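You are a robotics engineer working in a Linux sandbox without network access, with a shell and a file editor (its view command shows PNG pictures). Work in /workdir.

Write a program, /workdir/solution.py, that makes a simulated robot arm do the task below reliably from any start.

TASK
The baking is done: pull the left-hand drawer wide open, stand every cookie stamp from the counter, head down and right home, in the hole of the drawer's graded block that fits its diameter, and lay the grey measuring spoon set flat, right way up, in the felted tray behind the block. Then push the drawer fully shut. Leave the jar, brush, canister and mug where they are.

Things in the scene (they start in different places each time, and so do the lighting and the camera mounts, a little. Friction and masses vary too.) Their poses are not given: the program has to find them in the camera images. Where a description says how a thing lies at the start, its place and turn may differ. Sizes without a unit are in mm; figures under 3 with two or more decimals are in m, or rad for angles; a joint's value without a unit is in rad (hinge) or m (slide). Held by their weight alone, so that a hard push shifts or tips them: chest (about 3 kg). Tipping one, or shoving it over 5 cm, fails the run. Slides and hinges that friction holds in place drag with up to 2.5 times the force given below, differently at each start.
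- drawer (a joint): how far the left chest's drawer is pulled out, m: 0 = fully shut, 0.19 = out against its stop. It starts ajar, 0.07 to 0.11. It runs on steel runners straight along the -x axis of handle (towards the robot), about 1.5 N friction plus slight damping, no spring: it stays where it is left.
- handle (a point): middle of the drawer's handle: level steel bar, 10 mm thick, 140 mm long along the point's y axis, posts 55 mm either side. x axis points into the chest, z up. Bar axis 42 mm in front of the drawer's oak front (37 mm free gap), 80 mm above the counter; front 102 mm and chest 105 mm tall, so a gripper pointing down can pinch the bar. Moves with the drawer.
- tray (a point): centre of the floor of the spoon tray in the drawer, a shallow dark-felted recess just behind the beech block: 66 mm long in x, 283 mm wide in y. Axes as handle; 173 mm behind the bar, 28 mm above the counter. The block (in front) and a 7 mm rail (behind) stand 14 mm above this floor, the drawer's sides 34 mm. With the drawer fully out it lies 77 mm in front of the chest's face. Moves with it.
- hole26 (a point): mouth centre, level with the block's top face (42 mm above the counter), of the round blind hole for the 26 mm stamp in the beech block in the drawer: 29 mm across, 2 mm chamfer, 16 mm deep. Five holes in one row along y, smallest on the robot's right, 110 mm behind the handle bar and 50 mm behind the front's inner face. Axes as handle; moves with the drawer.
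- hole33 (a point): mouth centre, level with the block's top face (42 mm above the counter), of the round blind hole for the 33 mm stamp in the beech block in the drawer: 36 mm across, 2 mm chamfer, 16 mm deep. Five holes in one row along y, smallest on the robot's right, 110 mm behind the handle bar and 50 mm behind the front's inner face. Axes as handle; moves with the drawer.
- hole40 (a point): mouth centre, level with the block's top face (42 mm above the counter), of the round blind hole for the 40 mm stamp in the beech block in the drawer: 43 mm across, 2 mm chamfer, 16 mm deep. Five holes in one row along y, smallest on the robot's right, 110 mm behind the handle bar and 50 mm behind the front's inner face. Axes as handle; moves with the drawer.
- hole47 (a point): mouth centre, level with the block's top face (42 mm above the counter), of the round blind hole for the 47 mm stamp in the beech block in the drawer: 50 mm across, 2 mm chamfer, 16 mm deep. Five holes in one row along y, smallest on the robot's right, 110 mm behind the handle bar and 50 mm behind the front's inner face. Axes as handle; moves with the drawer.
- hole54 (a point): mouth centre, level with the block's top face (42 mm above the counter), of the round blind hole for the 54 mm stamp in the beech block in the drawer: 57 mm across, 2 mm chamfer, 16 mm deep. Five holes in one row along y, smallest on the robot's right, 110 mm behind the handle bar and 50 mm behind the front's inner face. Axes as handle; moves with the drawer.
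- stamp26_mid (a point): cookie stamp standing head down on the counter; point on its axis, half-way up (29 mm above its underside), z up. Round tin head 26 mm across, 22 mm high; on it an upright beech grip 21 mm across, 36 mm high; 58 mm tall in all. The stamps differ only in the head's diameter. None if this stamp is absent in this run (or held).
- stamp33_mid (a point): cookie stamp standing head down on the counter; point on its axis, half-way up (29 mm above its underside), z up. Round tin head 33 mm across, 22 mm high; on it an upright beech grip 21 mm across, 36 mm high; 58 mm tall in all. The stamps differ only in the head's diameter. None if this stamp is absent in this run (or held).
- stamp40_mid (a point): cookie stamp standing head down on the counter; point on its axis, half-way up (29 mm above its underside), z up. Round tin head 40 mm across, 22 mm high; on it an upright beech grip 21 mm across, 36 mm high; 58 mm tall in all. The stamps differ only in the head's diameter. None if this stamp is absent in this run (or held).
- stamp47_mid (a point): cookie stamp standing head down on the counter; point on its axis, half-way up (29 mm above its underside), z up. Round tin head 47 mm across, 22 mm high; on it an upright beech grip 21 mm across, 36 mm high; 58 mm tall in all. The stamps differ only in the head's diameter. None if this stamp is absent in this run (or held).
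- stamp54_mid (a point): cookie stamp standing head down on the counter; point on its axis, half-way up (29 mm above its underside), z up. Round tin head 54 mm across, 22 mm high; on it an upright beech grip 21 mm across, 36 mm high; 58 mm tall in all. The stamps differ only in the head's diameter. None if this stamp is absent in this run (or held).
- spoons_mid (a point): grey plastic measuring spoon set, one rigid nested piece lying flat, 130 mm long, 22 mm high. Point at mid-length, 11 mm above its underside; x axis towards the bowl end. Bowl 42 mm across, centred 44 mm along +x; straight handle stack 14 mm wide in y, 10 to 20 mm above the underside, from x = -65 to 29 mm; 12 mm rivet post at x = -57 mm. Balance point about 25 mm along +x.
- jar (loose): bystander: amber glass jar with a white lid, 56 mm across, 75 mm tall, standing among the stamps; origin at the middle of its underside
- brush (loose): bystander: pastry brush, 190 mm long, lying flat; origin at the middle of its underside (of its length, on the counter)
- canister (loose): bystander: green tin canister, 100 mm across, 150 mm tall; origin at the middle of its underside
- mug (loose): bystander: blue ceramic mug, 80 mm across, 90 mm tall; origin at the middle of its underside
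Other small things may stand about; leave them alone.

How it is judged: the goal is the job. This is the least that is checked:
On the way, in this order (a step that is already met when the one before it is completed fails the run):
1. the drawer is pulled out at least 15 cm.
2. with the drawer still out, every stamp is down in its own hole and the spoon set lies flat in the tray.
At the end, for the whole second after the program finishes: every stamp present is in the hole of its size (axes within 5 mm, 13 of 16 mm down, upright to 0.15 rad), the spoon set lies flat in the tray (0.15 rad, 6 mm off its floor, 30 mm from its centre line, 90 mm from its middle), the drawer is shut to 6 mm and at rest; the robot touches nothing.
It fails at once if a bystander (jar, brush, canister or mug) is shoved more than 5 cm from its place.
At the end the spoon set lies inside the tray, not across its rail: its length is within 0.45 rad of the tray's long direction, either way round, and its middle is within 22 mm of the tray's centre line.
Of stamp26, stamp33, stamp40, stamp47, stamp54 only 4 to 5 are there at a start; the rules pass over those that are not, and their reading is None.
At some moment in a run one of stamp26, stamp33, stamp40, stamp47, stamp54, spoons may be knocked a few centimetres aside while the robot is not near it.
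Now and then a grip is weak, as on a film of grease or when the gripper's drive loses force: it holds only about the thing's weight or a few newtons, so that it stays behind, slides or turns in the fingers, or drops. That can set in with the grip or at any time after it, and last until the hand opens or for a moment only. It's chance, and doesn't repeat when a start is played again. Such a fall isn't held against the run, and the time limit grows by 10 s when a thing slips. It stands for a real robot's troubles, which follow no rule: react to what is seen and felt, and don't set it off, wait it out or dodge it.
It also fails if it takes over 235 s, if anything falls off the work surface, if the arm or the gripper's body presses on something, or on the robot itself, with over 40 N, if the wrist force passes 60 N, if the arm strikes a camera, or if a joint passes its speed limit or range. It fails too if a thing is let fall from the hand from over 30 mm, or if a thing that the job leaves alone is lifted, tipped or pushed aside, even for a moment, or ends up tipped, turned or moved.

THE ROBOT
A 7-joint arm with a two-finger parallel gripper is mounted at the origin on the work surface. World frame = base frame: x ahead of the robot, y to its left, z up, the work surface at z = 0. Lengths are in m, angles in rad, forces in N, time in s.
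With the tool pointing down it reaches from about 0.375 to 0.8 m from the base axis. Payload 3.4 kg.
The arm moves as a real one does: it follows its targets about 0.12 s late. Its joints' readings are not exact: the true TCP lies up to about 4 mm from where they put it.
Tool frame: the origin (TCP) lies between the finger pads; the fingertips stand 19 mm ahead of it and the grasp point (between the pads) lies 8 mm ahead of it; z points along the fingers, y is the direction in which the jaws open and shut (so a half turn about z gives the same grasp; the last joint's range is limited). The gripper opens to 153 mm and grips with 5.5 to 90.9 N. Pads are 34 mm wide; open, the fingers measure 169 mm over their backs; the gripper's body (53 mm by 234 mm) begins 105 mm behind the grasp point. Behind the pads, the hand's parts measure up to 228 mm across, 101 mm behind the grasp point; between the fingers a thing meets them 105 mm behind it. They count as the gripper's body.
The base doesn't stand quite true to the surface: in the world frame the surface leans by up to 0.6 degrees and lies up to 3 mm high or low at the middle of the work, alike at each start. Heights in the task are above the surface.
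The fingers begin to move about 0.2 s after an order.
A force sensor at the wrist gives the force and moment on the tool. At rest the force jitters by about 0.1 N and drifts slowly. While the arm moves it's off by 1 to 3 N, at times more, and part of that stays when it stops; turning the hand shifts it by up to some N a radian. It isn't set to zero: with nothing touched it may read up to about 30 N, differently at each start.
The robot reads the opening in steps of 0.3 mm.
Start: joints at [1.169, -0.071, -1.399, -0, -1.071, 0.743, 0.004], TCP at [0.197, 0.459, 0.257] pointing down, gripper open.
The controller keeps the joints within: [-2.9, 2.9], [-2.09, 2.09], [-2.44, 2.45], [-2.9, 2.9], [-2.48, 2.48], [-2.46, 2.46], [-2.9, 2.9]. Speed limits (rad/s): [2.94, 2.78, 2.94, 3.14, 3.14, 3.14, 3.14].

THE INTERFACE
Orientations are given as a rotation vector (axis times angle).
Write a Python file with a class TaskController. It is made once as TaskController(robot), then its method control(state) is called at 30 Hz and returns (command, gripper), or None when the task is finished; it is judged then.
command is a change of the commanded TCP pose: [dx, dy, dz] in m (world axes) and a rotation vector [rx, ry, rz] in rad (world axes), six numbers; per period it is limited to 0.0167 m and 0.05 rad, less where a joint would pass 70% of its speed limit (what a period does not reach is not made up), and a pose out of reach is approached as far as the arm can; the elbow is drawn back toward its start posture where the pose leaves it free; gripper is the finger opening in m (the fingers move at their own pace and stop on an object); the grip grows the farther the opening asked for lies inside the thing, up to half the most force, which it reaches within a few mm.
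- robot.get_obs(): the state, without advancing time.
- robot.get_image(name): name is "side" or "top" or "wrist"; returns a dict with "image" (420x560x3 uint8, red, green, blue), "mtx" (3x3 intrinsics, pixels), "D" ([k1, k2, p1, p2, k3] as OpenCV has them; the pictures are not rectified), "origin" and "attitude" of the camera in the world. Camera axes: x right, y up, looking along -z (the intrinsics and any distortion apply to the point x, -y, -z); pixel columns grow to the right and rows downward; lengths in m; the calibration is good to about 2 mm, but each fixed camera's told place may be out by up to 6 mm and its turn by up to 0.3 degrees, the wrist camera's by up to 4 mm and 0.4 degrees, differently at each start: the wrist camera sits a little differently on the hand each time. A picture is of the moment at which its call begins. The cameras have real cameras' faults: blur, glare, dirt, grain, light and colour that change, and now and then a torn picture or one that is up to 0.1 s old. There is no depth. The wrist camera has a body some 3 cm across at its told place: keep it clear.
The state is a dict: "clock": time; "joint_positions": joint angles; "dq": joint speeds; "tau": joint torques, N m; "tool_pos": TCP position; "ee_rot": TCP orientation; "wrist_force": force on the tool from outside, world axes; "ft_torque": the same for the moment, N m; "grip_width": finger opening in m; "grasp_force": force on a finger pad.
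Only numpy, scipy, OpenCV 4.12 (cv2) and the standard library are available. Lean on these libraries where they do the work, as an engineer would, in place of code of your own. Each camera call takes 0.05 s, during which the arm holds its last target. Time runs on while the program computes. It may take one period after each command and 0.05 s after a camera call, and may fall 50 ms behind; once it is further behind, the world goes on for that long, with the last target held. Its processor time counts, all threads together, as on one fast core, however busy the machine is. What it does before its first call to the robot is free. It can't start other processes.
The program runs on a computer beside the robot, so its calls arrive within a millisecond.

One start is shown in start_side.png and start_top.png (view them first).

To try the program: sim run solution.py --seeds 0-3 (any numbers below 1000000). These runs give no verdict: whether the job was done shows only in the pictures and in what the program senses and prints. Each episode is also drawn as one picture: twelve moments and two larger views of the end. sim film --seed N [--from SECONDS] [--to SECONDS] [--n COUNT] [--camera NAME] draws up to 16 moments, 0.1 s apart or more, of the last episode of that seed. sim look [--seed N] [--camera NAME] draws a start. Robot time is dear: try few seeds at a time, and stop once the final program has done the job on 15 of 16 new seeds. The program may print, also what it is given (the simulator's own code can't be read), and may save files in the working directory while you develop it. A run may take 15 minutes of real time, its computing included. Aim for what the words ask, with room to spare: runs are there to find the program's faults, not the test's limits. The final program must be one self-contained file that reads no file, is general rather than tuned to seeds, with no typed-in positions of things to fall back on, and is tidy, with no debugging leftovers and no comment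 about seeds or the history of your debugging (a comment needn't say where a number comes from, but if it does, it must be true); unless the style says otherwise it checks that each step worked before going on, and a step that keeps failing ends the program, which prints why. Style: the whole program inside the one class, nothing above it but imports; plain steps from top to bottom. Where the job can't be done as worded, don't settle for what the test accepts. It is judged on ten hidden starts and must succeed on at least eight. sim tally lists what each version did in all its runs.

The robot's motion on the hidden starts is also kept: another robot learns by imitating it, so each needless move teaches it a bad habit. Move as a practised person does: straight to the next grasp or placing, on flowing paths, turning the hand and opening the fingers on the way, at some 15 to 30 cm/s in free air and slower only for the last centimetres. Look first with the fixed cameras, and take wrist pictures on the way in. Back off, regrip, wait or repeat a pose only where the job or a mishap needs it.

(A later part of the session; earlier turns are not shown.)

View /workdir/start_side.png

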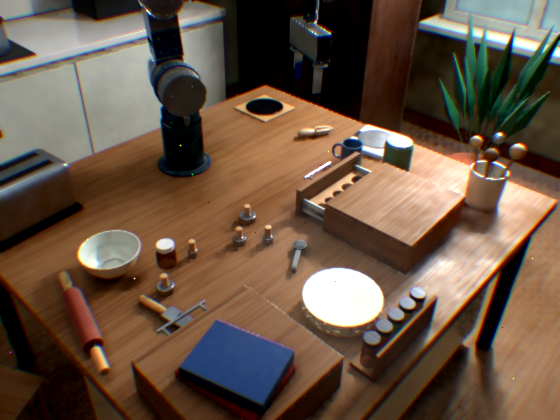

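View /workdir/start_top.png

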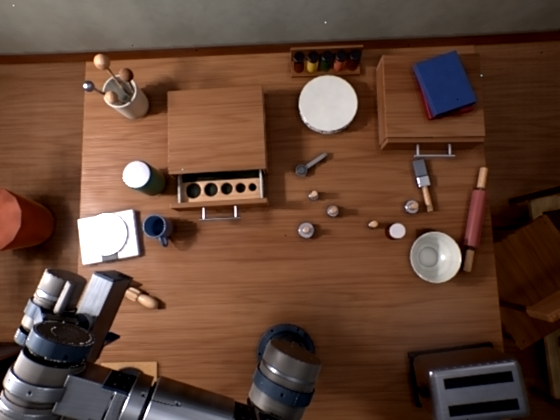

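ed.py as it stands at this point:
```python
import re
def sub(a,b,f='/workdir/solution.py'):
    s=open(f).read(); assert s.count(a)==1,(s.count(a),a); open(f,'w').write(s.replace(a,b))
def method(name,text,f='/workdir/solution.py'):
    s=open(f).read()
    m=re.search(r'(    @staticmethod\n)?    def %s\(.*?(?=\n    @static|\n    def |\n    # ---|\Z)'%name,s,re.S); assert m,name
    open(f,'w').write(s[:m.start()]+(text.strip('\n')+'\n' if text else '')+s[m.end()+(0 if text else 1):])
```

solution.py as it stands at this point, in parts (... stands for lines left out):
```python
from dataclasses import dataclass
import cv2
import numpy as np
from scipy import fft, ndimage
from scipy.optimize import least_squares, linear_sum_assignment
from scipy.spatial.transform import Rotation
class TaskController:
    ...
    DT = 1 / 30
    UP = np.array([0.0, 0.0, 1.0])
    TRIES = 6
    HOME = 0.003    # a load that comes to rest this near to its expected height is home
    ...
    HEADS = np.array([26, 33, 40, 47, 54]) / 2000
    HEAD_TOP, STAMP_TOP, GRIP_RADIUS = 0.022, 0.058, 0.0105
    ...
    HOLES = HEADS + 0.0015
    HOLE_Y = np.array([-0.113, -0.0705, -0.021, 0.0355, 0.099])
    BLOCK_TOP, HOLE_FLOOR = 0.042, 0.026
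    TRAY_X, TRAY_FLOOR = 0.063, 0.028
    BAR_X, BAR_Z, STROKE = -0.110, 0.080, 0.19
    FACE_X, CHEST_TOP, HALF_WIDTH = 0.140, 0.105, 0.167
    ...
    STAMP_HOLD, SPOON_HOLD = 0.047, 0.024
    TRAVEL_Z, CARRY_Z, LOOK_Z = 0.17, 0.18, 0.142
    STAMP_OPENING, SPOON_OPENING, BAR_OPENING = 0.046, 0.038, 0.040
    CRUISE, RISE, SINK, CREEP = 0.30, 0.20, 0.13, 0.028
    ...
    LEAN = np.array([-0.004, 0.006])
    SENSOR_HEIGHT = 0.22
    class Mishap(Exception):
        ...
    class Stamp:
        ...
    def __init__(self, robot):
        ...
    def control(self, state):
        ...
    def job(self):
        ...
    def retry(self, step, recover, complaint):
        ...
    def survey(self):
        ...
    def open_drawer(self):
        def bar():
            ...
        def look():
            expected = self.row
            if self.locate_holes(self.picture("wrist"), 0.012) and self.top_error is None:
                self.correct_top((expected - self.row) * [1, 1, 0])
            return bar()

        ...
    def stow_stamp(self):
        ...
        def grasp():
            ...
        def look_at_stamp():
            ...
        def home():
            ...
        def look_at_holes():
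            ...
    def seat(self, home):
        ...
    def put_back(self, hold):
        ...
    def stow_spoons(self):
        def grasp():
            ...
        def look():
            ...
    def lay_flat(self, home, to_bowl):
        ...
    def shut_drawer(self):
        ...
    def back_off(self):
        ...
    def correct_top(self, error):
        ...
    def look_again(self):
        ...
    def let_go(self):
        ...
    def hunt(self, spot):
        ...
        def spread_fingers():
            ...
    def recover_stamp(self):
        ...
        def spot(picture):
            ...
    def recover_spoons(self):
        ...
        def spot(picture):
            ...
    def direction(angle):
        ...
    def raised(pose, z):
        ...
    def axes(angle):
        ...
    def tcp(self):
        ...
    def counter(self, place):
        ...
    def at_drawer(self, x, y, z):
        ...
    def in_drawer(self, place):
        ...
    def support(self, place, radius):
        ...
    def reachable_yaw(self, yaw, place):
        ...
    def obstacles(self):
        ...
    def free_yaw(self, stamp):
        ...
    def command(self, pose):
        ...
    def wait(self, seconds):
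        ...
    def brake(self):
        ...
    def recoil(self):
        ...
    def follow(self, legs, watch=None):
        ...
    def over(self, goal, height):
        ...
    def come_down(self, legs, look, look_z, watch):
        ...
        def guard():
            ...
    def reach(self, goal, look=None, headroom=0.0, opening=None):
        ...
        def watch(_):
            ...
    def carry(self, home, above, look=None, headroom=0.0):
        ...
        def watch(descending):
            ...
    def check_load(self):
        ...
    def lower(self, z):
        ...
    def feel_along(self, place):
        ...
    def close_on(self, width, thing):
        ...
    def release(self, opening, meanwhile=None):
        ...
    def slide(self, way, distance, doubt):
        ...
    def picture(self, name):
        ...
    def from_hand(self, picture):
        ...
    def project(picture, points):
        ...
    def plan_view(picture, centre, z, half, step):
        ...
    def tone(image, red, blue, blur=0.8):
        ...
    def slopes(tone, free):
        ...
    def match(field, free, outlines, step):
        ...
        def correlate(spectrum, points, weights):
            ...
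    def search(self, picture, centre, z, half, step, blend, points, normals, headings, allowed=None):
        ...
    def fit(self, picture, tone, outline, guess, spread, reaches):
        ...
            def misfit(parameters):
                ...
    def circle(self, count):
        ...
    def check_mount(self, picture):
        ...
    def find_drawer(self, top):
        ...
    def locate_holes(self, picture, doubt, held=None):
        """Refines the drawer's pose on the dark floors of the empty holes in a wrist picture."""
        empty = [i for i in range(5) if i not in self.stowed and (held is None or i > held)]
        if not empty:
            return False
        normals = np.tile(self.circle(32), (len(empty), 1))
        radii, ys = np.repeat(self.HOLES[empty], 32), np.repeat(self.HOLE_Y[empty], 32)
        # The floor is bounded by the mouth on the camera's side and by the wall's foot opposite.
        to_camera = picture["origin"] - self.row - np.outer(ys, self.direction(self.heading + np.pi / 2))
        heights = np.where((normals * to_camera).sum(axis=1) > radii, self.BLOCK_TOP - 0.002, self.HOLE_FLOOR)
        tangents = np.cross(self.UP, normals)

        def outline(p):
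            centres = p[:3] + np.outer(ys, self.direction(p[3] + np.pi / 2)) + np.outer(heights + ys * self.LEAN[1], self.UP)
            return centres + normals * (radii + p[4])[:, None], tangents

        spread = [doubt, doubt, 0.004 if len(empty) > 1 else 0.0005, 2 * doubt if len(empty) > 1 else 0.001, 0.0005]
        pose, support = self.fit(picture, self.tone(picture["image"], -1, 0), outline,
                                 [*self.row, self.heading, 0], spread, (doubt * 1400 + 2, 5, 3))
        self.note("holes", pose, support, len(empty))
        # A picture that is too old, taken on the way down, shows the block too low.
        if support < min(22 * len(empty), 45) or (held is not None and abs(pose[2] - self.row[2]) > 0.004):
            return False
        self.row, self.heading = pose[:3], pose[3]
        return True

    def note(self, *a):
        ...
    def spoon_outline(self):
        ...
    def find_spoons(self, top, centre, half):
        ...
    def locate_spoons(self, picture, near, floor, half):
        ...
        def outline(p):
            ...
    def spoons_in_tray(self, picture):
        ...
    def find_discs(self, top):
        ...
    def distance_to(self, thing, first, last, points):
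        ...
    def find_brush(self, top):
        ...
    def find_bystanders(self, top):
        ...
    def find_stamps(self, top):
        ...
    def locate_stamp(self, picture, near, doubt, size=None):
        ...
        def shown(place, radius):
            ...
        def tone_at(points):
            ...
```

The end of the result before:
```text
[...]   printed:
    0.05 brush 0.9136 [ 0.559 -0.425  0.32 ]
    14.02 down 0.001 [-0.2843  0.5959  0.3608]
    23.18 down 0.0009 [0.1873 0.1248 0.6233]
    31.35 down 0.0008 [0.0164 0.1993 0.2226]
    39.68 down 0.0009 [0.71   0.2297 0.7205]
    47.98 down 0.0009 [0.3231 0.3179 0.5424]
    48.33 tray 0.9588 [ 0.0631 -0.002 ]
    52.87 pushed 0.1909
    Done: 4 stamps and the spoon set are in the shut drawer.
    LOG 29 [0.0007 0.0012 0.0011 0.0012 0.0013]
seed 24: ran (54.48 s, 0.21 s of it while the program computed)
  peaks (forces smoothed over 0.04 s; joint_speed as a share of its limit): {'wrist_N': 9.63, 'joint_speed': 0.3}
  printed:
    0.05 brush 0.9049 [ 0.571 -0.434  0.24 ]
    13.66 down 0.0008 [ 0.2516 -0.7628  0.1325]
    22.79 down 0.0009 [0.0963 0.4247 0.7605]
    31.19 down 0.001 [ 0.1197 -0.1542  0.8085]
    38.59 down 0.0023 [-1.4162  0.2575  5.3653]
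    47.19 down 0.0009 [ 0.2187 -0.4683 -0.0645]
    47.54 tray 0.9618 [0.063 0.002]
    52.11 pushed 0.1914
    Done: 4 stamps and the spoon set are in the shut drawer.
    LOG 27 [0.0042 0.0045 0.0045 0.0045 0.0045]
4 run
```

```bash
cd /workdir; python3 - <<'E'
from ed import *
sub('''            if self.locate_holes(self.picture("wrist"), 0.012) and self.top_error is None:
''','''            if not self.locate_holes(self.picture("wrist"), 0.012):
                raise self.Mishap("the wrist camera does not see the holes")
            if self.top_error is None:
''')
sub('''self.row[2]) > 0.004):
            return False
''','''self.row[2]) > 0.006):
            return False
        if held is not None:
            pose[2] = (pose[2] + self.row[2]) / 2
''')
E
cat > dev4.py <<'E'
import sys;sys.path.insert(0,'/workdir')
import numpy as np,dev
class TaskController(dev.TaskController):
    E=[(.0035,0),(0,-.004),(-.003,.003),(.012,0),(0,0),(0,0),(0,0)];n=0
    def seat(s,home):
        e=np.r_[s.E[s.n],0,0,0];s.n+=1
        yield from s.follow([(s.pose+e+[0,0,.004,0,0],.1)]);yield from s.wait(.3)
        yield from super().seat(home+e)
    def close_on(s,w,t):
        if 'spoon' in t:
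            sg=np.sign(np.cos(s.spoons[2]-s.pose[3]))
            yield from s.follow([(s.pose+[0,0,.005,0,sg*.55],.1)]);yield from s.wait(.2)
        yield from super().close_on(w,t)
        if 'spoon' in t: s.picture('side')
    def lay_flat(s,*a):
        s.picture('wrist');s.say('LAY',s.tcp()[2]-a[0][2]);yield from super().lay_flat(*a);s.say('LAID',s.tcp()[2]-a[0][2])
E
cat > dev5.py <<'E'
import sys;sys.path.insert(0,'/workdir')
import numpy as np,dev
class TaskController(dev.TaskController):
    done=()
    def carry(s,home,*a):
        key=s.stamps[0].size if s.stamps else 9
        at=s.state['clock']+(1.0 if key<9 else 1.1) if key in(3,4,9) and key not in s.done else 1e9
        s.done+=(key,)
        for c in super().carry(home,*a):
            if s.state['clock']>at+.4: raise s.Mishap('dropped')
            if s.state['clock']>at: s.opening=.03
            yield c
E
(sim run dev4.py --seeds 28-29 > o4.txt; sim run dev5.py --seeds 30-32 > o5.txt); cat o4.txt o5.txt | grep -v " drawer 0\|CLOSE\| holes\| yaw\| stamp 0\|brush"
```

```text
seed 28: stopped at 101.97 s: the force at the wrist passed 60 N (101.97 s, 0.26 s of it while the program computed)
  peaks (forces smoothed over 0.04 s; joint_speed as a share of its limit): {'wrist_N': 80.99, 'joint_speed': 0.73}
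  printed:
    0.05 spoons 0.9186 [ 0.691 -0.11   0.26 ]
    13.94 touch 0.0149 [-1.7185  0.4505 11.494 ] [ 0.0058 -0.0123] [ 1.2318  0.1125 -0.6813]
    15.64 down 0.0009 [-0.7717  0.3185  0.9353]
    23.48 touch 0.0143 [-1.9964  0.5374 10.6831] [-0.0004 -0.0176] [ 0.9111  0.0045 -1.    ]
    25.21 down 0.0008 [ 0.0611  0.4663 -0.0422]
    34.14 touch 0.0144 [-1.8247 -1.1945  8.6076] [-0.0021  0.024 ] [ 0.5754  0.0987 -1.3077]
    35.51 touch 0.0134 [-2.0618  0.6924  7.9787] [-0.005  -0.0077] [ 0.2642 -0.0659 -1.2786]
    36.88 touch 0.0139 [-1.4954 -0.2196  9.1762] [-0.0086 -0.0033] [ 0.3827  0.0503 -0.6491]
    38.27 touch 0.014 [-1.1936 -1.3798  9.5061] [-0.     0.015] [ 0.4904  0.2945 -1.0372]
    40.11 down 0.0009 [0.3346 0.0638 0.1906]
    50.48 touch 0.0154 [-1.1752 -1.3332 10.7966] [0.0008 0.0073] [ 1.2351 -0.0192 -0.6395]
    51.91 touch 0.014 [-1.0725 -1.2651 10.6534] [0.0079 0.003 ] [ 0.9184  0.283  -0.6067]
    53.27 touch 0.0138 [-1.8049 -0.422  10.4417] [ 0.0226 -0.0061] [ 0.6815  0.3308 -0.7431]
    54.67 touch 0.0137 [-1.9441 -0.5827 11.1556] [0.0128 0.0037] [ 0.8634  0.4844 -0.7938]
    56.08 touch 0.0137 [-1.572  -1.2567 10.6678] [0.0246 0.0171] [ 1.044   0.394  -0.5603]
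    57.54 touch 0.0135 [-1.7091 -0.673  11.2015] [0.014  0.0057] [ 1.0323  0.3334 -0.6292]
    59.04 touch 0.014 [-1.4027 -0.2115 11.1953] [0.0162 0.0025] [ 1.2931  0.0319 -0.1505]
    64.84 touch 0.0144 [ 1.3044 -0.3266  8.6681] [-0.0076 -0.0056] [ 1.7263 -1.6408  0.11  ]
    64.8 s: the stamp did not find its hole.
    73.14 down 0.0009 [-0.4072 -0.2437  0.0157]
    83.38 down 0.0009 [-0.0498  0.3937  0.3289]
    83.46 spoons 0.918 [ 0.6972 -0.1192  0.26  ]
    86.41 spoonfit 0.8851 [ 0.696  -0.1167  0.2782] 55
    100.03 down 0.531 [ 0.2845 -0.6576  0.0739]
    100.08 LAY 0.5285
    101.94 LAID 0.0028
seed 29: stopped at 95.82 s: the force at the wrist passed 60 N (95.82 s, 0.48 s of it while the program computed)
  peaks (forces smoothed over 0.04 s; joint_speed as a share of its limit): {'wrist_N': 97.72, 'joint_speed': 0.73}
  printed:
    0.05 spoons 0.9191 [ 0.64  -0.248  2.99 ]
    14.04 touch 0.0143 [-1.7067 -0.0329 11.2856] [ 0.007 -0.004] [ 1.2613  0.0788 -0.8729]
    15.41 touch 0.0132 [-2.0322  0.284  10.9914] [0.001 0.001] [ 0.4702  0.0516 -0.9681]
    16.77 touch 0.0138 [-1.1636  0.153  10.5876] [-0.0096 -0.0061] [ 0.4231  0.0325 -0.8046]
    18.21 touch 0.0135 [-2.2409  0.037  10.9617] [ 0.0147 -0.0006] [ 0.8201  0.1913 -0.8529]
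    19.94 down 0.0009 [0.857  0.0415 0.0876]
    28.61 touch 0.0147 [-1.6857  0.4355 11.2255] [ 0.0047 -0.0202] [ 0.9523  0.1145 -1.0044]
    30.01 touch 0.0136 [-2.046   1.0916 10.0391] [ 0.0144 -0.0317] [ 0.7458 -0.0405 -0.7544]
    31.64 down 0.001 [ 0.7875  0.4302 -0.0126]
    39.98 touch 0.0139 [-1.1883 -0.1918  8.8238] [-0.0094  0.0053] [ 0.5148  0.214  -1.227 ]
    41.67 down 0.0008 [-0.4465 -0.3021  0.4111]
    52.08 touch 0.0142 [-0.7917 -1.3147 10.4775] [-0.0028  0.0107] [ 0.8795  0.3506 -0.9676]
    53.51 touch 0.013 [-1.6046 -0.456  10.6902] [0.0136 0.0079] [ 0.952   0.2458 -0.7123]
    54.94 touch 0.0137 [-1.8045  0.1303 10.5139] [ 0.0233 -0.0008] [ 0.9915  0.5622 -0.5605]
    56.31 touch 0.0134 [-1.3488 -0.6767 10.4536] [ 0.0168 -0.0048] [ 0.6655  0.0821 -0.6333]
    57.71 touch 0.0137 [-1.2896 -1.3792 10.1444] [0.0193 0.0187] [ 1.0305  0.5117 -0.7446]
    59.14 touch 0.0135 [-1.5699 -1.3277 10.6742] [0.0194 0.0195] [ 0.9275  0.3611 -0.8294]
    60.54 touch 0.0133 [-1.3155 -0.4052 10.3699] [0.0121 0.0024] [ 1.0589  0.0457 -0.7412]
    66.31 touch 0.015 [ 1.0042 -0.5459 11.4473] [-0.0058  0.0041] [ 2.5029 -1.5293  0.595 ]
    66.3 s: the stamp did not find its hole.
    76.52 down 0.0009 [-0.2618 -0.3657  0.3017]
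    76.60 spoons 0.8999 [ 0.6429 -0.2538  2.99  ]
    79.72 spoonfit 0.9507 [ 0.6406 -0.2532  3.0514] 45
    93.83 down 0.5502 [0.8469 0.1278 1.2616]
    93.88 LAY 0.5479
seed 28 drawn, picture: /workdir/pics/film_63_28.png
seed 29 drawn, picture: /workdir/pics/film_63_29.png
2 run
seed 30: ran (63.9 s, 0.42 s of it while the program computed)
  peaks (forces smoothed over 0.04 s; joint_speed as a share of its limit): {'wrist_N': 10.04, 'joint_speed': 0.36}
  printed:
    0.05 spoons 0.9092 [ 0.673 -0.131  5.33 ]
    13.34 down 0.0009 [ 0.2299 -0.2501  0.3346]
    20.71 down 0.0009 [ 0.0599 -0.2667  0.2855]
    28.61 down 0.0008 [0.6167 0.2761 0.5877]
    33.4 s: the load slipped out of the fingers.
    40.33 down 0.001 [ 0.222  -0.9028  0.5677]
    40.41 spoons 0.8724 [ 0.6776 -0.1345  5.33  ]
    43.02 spoonfit 0.943 [ 0.6811 -0.1375  5.3958] 41
    46.0 s: dropped.
    46.67 tray 0.3859 [0.0773 0.0218]
    46.67 spoonfit 0.7308 [ 0.4622 -0.0359  3.1491] 24
    48.92 spoonfit 0.7165 [ 0.4185 -0.0232  3.1558] 24
    48.9 s: the thing has moved.
    49.24 tray 0.4065 [0.0755 0.0298]
    49.24 spoonfit 0.9289 [ 0.5819 -0.0619  5.8892] 27
    50.63 spoonfit 0.9625 [ 0.5843 -0.0615  5.8979] 41
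    56.62 down 0.0008 [ 0.0997 -0.083   0.8677]
    56.97 tray 0.9617 [ 0.0667 -0.0181]
    61.53 pushed 0.1917
    Done: 4 stamps and the spoon set are in the shut drawer.
    LOG 32 [0.0006 0.0004 0.0004 0.0004 0.0004 0.0024]
seed 31: ran (139.22 s, 0.34 s of it while the program computed)
  peaks (forces smoothed over 0.04 s; joint_speed as a share of its limit): {'wrist_N': 35.05, 'joint_speed': 0.32}
  printed:
    0.05 spoons 0.8885 [ 0.625 -0.266  1.3  ]
    12.76 down 0.001 [-0.3566  0.9916  0.2682]
    20.79 down 0.0008 [-0.0471 -0.0112  0.4252]
    29.82 down 0.0009 [-0.2159  0.636  -0.1371]
    35.5 s: dropped.
    42.71 touch 0.0153 [-1.2807 -0.976  11.0172] [ 0.0242 -0.0047] [ 2.4346 -9.5441 -0.7174]
    44.08 touch 0.0143 [-1.7318 -0.6167 10.5147] [0.0264 0.0035] [ 1.6118 -9.5545 -1.0249]
    45.41 touch 0.0139 [-1.2547  0.0097  9.9238] [ 0.0108 -0.0091] [ 1.4024 -9.6605 -0.9352]
    46.77 touch 0.0138 [-1.4056 -0.0696 10.4031] [ 0.0109 -0.0064] [ 1.3658 -9.3477 -0.9324]
    48.17 touch 0.0132 [-1.587  -0.4576  9.8046] [0.0227 0.0023] [ 1.6481 -9.5531 -0.8953]
    49.54 touch 0.0139 [-1.8085  0.24   10.2356] [ 0.0263 -0.0062] [ 1.8364 -9.5269 -0.7008]
    50.98 touch 0.0137 [-1.9363 -0.4721 10.6709] [0.0388 0.0028] [ 1.9034 -9.504  -0.8383]
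    56.41 touch 0.0143 [ 1.8662 -0.4893 11.9141] [-0.0231  0.0073] [  3.5846 -11.2089   0.5243]
    56.4 s: the stamp did not find its hole.
    62.84 touch 0.0179 [-1.9035 -1.4269 10.937 ] [0.0355 0.0085] [ 2.373  -9.4559 -0.6762]
    64.17 touch 0.0174 [-1.778  -0.0324  9.8499] [ 0.0263 -0.0085] [ 1.5028 -9.5572 -0.8809]
    65.47 touch 0.0176 [-1.3084 -0.3577 10.0923] [0.0092 0.0059] [ 1.3266 -9.4971 -0.8406]
    66.88 touch 0.0173 [-1.7905 -0.572   9.7985] [0.0226 0.0031] [ 1.3365 -9.705  -0.7526]
    68.24 touch 0.0182 [-1.1853 -0.403  10.3512] [0.0109 0.0041] [ 1.7249 -9.6022 -0.7872]
    69.64 touch 0.0179 [-1.5391 -1.0113 10.2878] [0.0219 0.0139] [ 1.7828 -9.6406 -0.941 ]
    71.08 touch 0.0179 [-1.766  -0.4581 11.2107] [0.0238 0.0095] [ 1.8676 -9.7423 -0.7733]
    76.44 touch 0.014 [ 0.5277 -1.0761  9.2289] [-0.0167  0.0154] [  2.9704 -10.8383   0.0179]
    76.4 s: the stamp did not find its hole.
    82.97 touch 0.0145 [-1.4924 -1.4457 10.8904] [0.0201 0.0099] [ 1.8775 -9.3625 -0.9042]
    84.34 touch 0.0139 [-1.2193 -0.5848 10.5919] [0.0109 0.0139] [ 1.3736 -9.5127 -0.9507]
    85.74 touch 0.0137 [-1.3535 -0.0827 10.1756] [0.0189 0.0026] [ 1.6956 -9.6293 -0.8802]
    87.14 touch 0.0133 [-1.7096 -0.0682 10.0307] [ 0.023  -0.0023] [ 1.7108 -9.5551 -0.8674]
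    88.51 touch 0.0136 [-1.3338 -0.0616  9.7327] [ 0.0135 -0.0002] [ 1.5937 -9.4792 -0.8587]
    89.91 touch 0.0136 [-1.1713 -0.1997 10.3385] [ 0.0092 -0.0047] [ 1.5687 -9.5528 -0.8898]
    91.31 touch 0.0134 [-2.0541  0.5243 10.4897] [ 0.0335 -0.0077] [ 2.1221 -9.5947 -0.6223]
    96.81 touch 0.0147 [ 1.3086 -0.151   8.7205] [-0.0147  0.0083] [  2.933  -10.7632  -0.1258]
    96.8 s: the stamp did not find its hole.
    103.38 touch 0.015 [-1.5882 -1.4455 10.7152] [0.0324 0.0086] [ 2.2968 -9.492  -0.8031]
    104.74 touch 0.0139 [-1.7662  0.0982 10.0991] [ 0.028 -0.012] [ 1.5936 -9.5332 -0.9675]
    106.08 touch 0.0137 [-1.5399  0.0279 10.4081] [ 0.0194 -0.0046] [ 1.5018 -9.5496 -0.9   ]
    107.47 touch 0.0134 [-1.6938 -0.2645  9.8119] [0.0256 0.0049] [ 1.6997 -9.3946 -0.9207]
    108.88 touch 0.0137 [-1.579  -0.7506 10.2149] [0.0251 0.0141] [ 1.6953 -9.5162 -0.8578]
    110.28 touch 0.0133 [-1.2767 -0.2974 10.4557] [0.0121 0.004 ] [ 1.5658 -9.478  -0.8011]
    111.81 touch 0.0137 [-1.419  -0.3673  9.9049] [0.0214 0.014 ] [ 1.8818 -9.7076 -0.7779]
    117.17 touch 0.0143 [ 1.4108 -0.3433  8.6383] [-0.0144  0.0147] [  2.9488 -11.0371   0.0172]
    117.2 s: the stamp did not find its hole.
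    123.71 touch 0.0147 [-2.068  -1.2002 10.6974] [0.0307 0.0091] [ 2.0881 -9.576  -0.8776]
    125.08 touch 0.0132 [-1.9347 -0.4252 10.1583] [0.03   0.0021] [ 1.5978 -9.5283 -0.9703]
    126.38 touch 0.0142 [-1.5088  0.1284 10.1315] [ 0.0215 -0.0043] [ 1.4767 -9.5263 -0.7832]
    127.78 touch 0.0136 [-1.6278  0.0619 10.1523] [ 0.0243 -0.0062] [ 1.6708 -9.5086 -0.9891]
    129.14 touch 0.0135 [-2.0551 -0.0078 10.1098] [ 0.0305 -0.0054] [ 1.6951 -9.5345 -0.8984]
    130.54 touch 0.0133 [-1.7926 -0.1212 10.6901] [0.0297 0.007 ] [ 1.9526 -9.5434 -0.7258]
    132.07 touch 0.0137 [-1.2956 -0.2632 10.4828] [0.011  0.0046] [ 1.5199 -9.6485 -0.8076]
    137.47 touch 0.0143 [ 2.0903 -0.0981 11.9994] [-0.0137  0.0043] [  3.3773 -11.7465   0.5234]
    137.5 s: the stamp did not find its hole.
    Stopped at 137.8 s: a stamp does not get into its hole.
    LOG 33 [-0.0021 -0.0015 -0.0014 -0.0024 -0.0015 -0.0015 -0.0014 -0.0014 -0.0015 -0.0015]
seed 32: ran (44.0 s, 0.65 s of it while the program computed)
  peaks (forces smoothed over 0.04 s; joint_speed as a share of its limit): {'wrist_N': 7.27, 'joint_speed': 0.3}
  printed:
    0.05 spoons 0.9346 [ 0.655 -0.155  0.39 ]
    13.14 down 0.0009 [-0.013  -0.2713  0.849 ]
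    20.61 down 0.0009 [-0.4935 -0.4879  0.8641]
    30.07 down 0.0008 [-0.3019  0.5757  0.775 ]
    35.8 s: dropped.
    38.8 s: the stamp is not where it was.
    Stopped at 42.4 s: a stamp is lost.
    LOG 31 [0.0021 0.0024 0.0023 0.0022 0.0023 0.0025]
seed 30 drawn, picture: /workdir/pics/film_66_30.png
seed 31 drawn, picture: /workdir/pics/film_66_31.png
seed 32 drawn, picture: /workdir/pics/film_66_32.png
3 run
```

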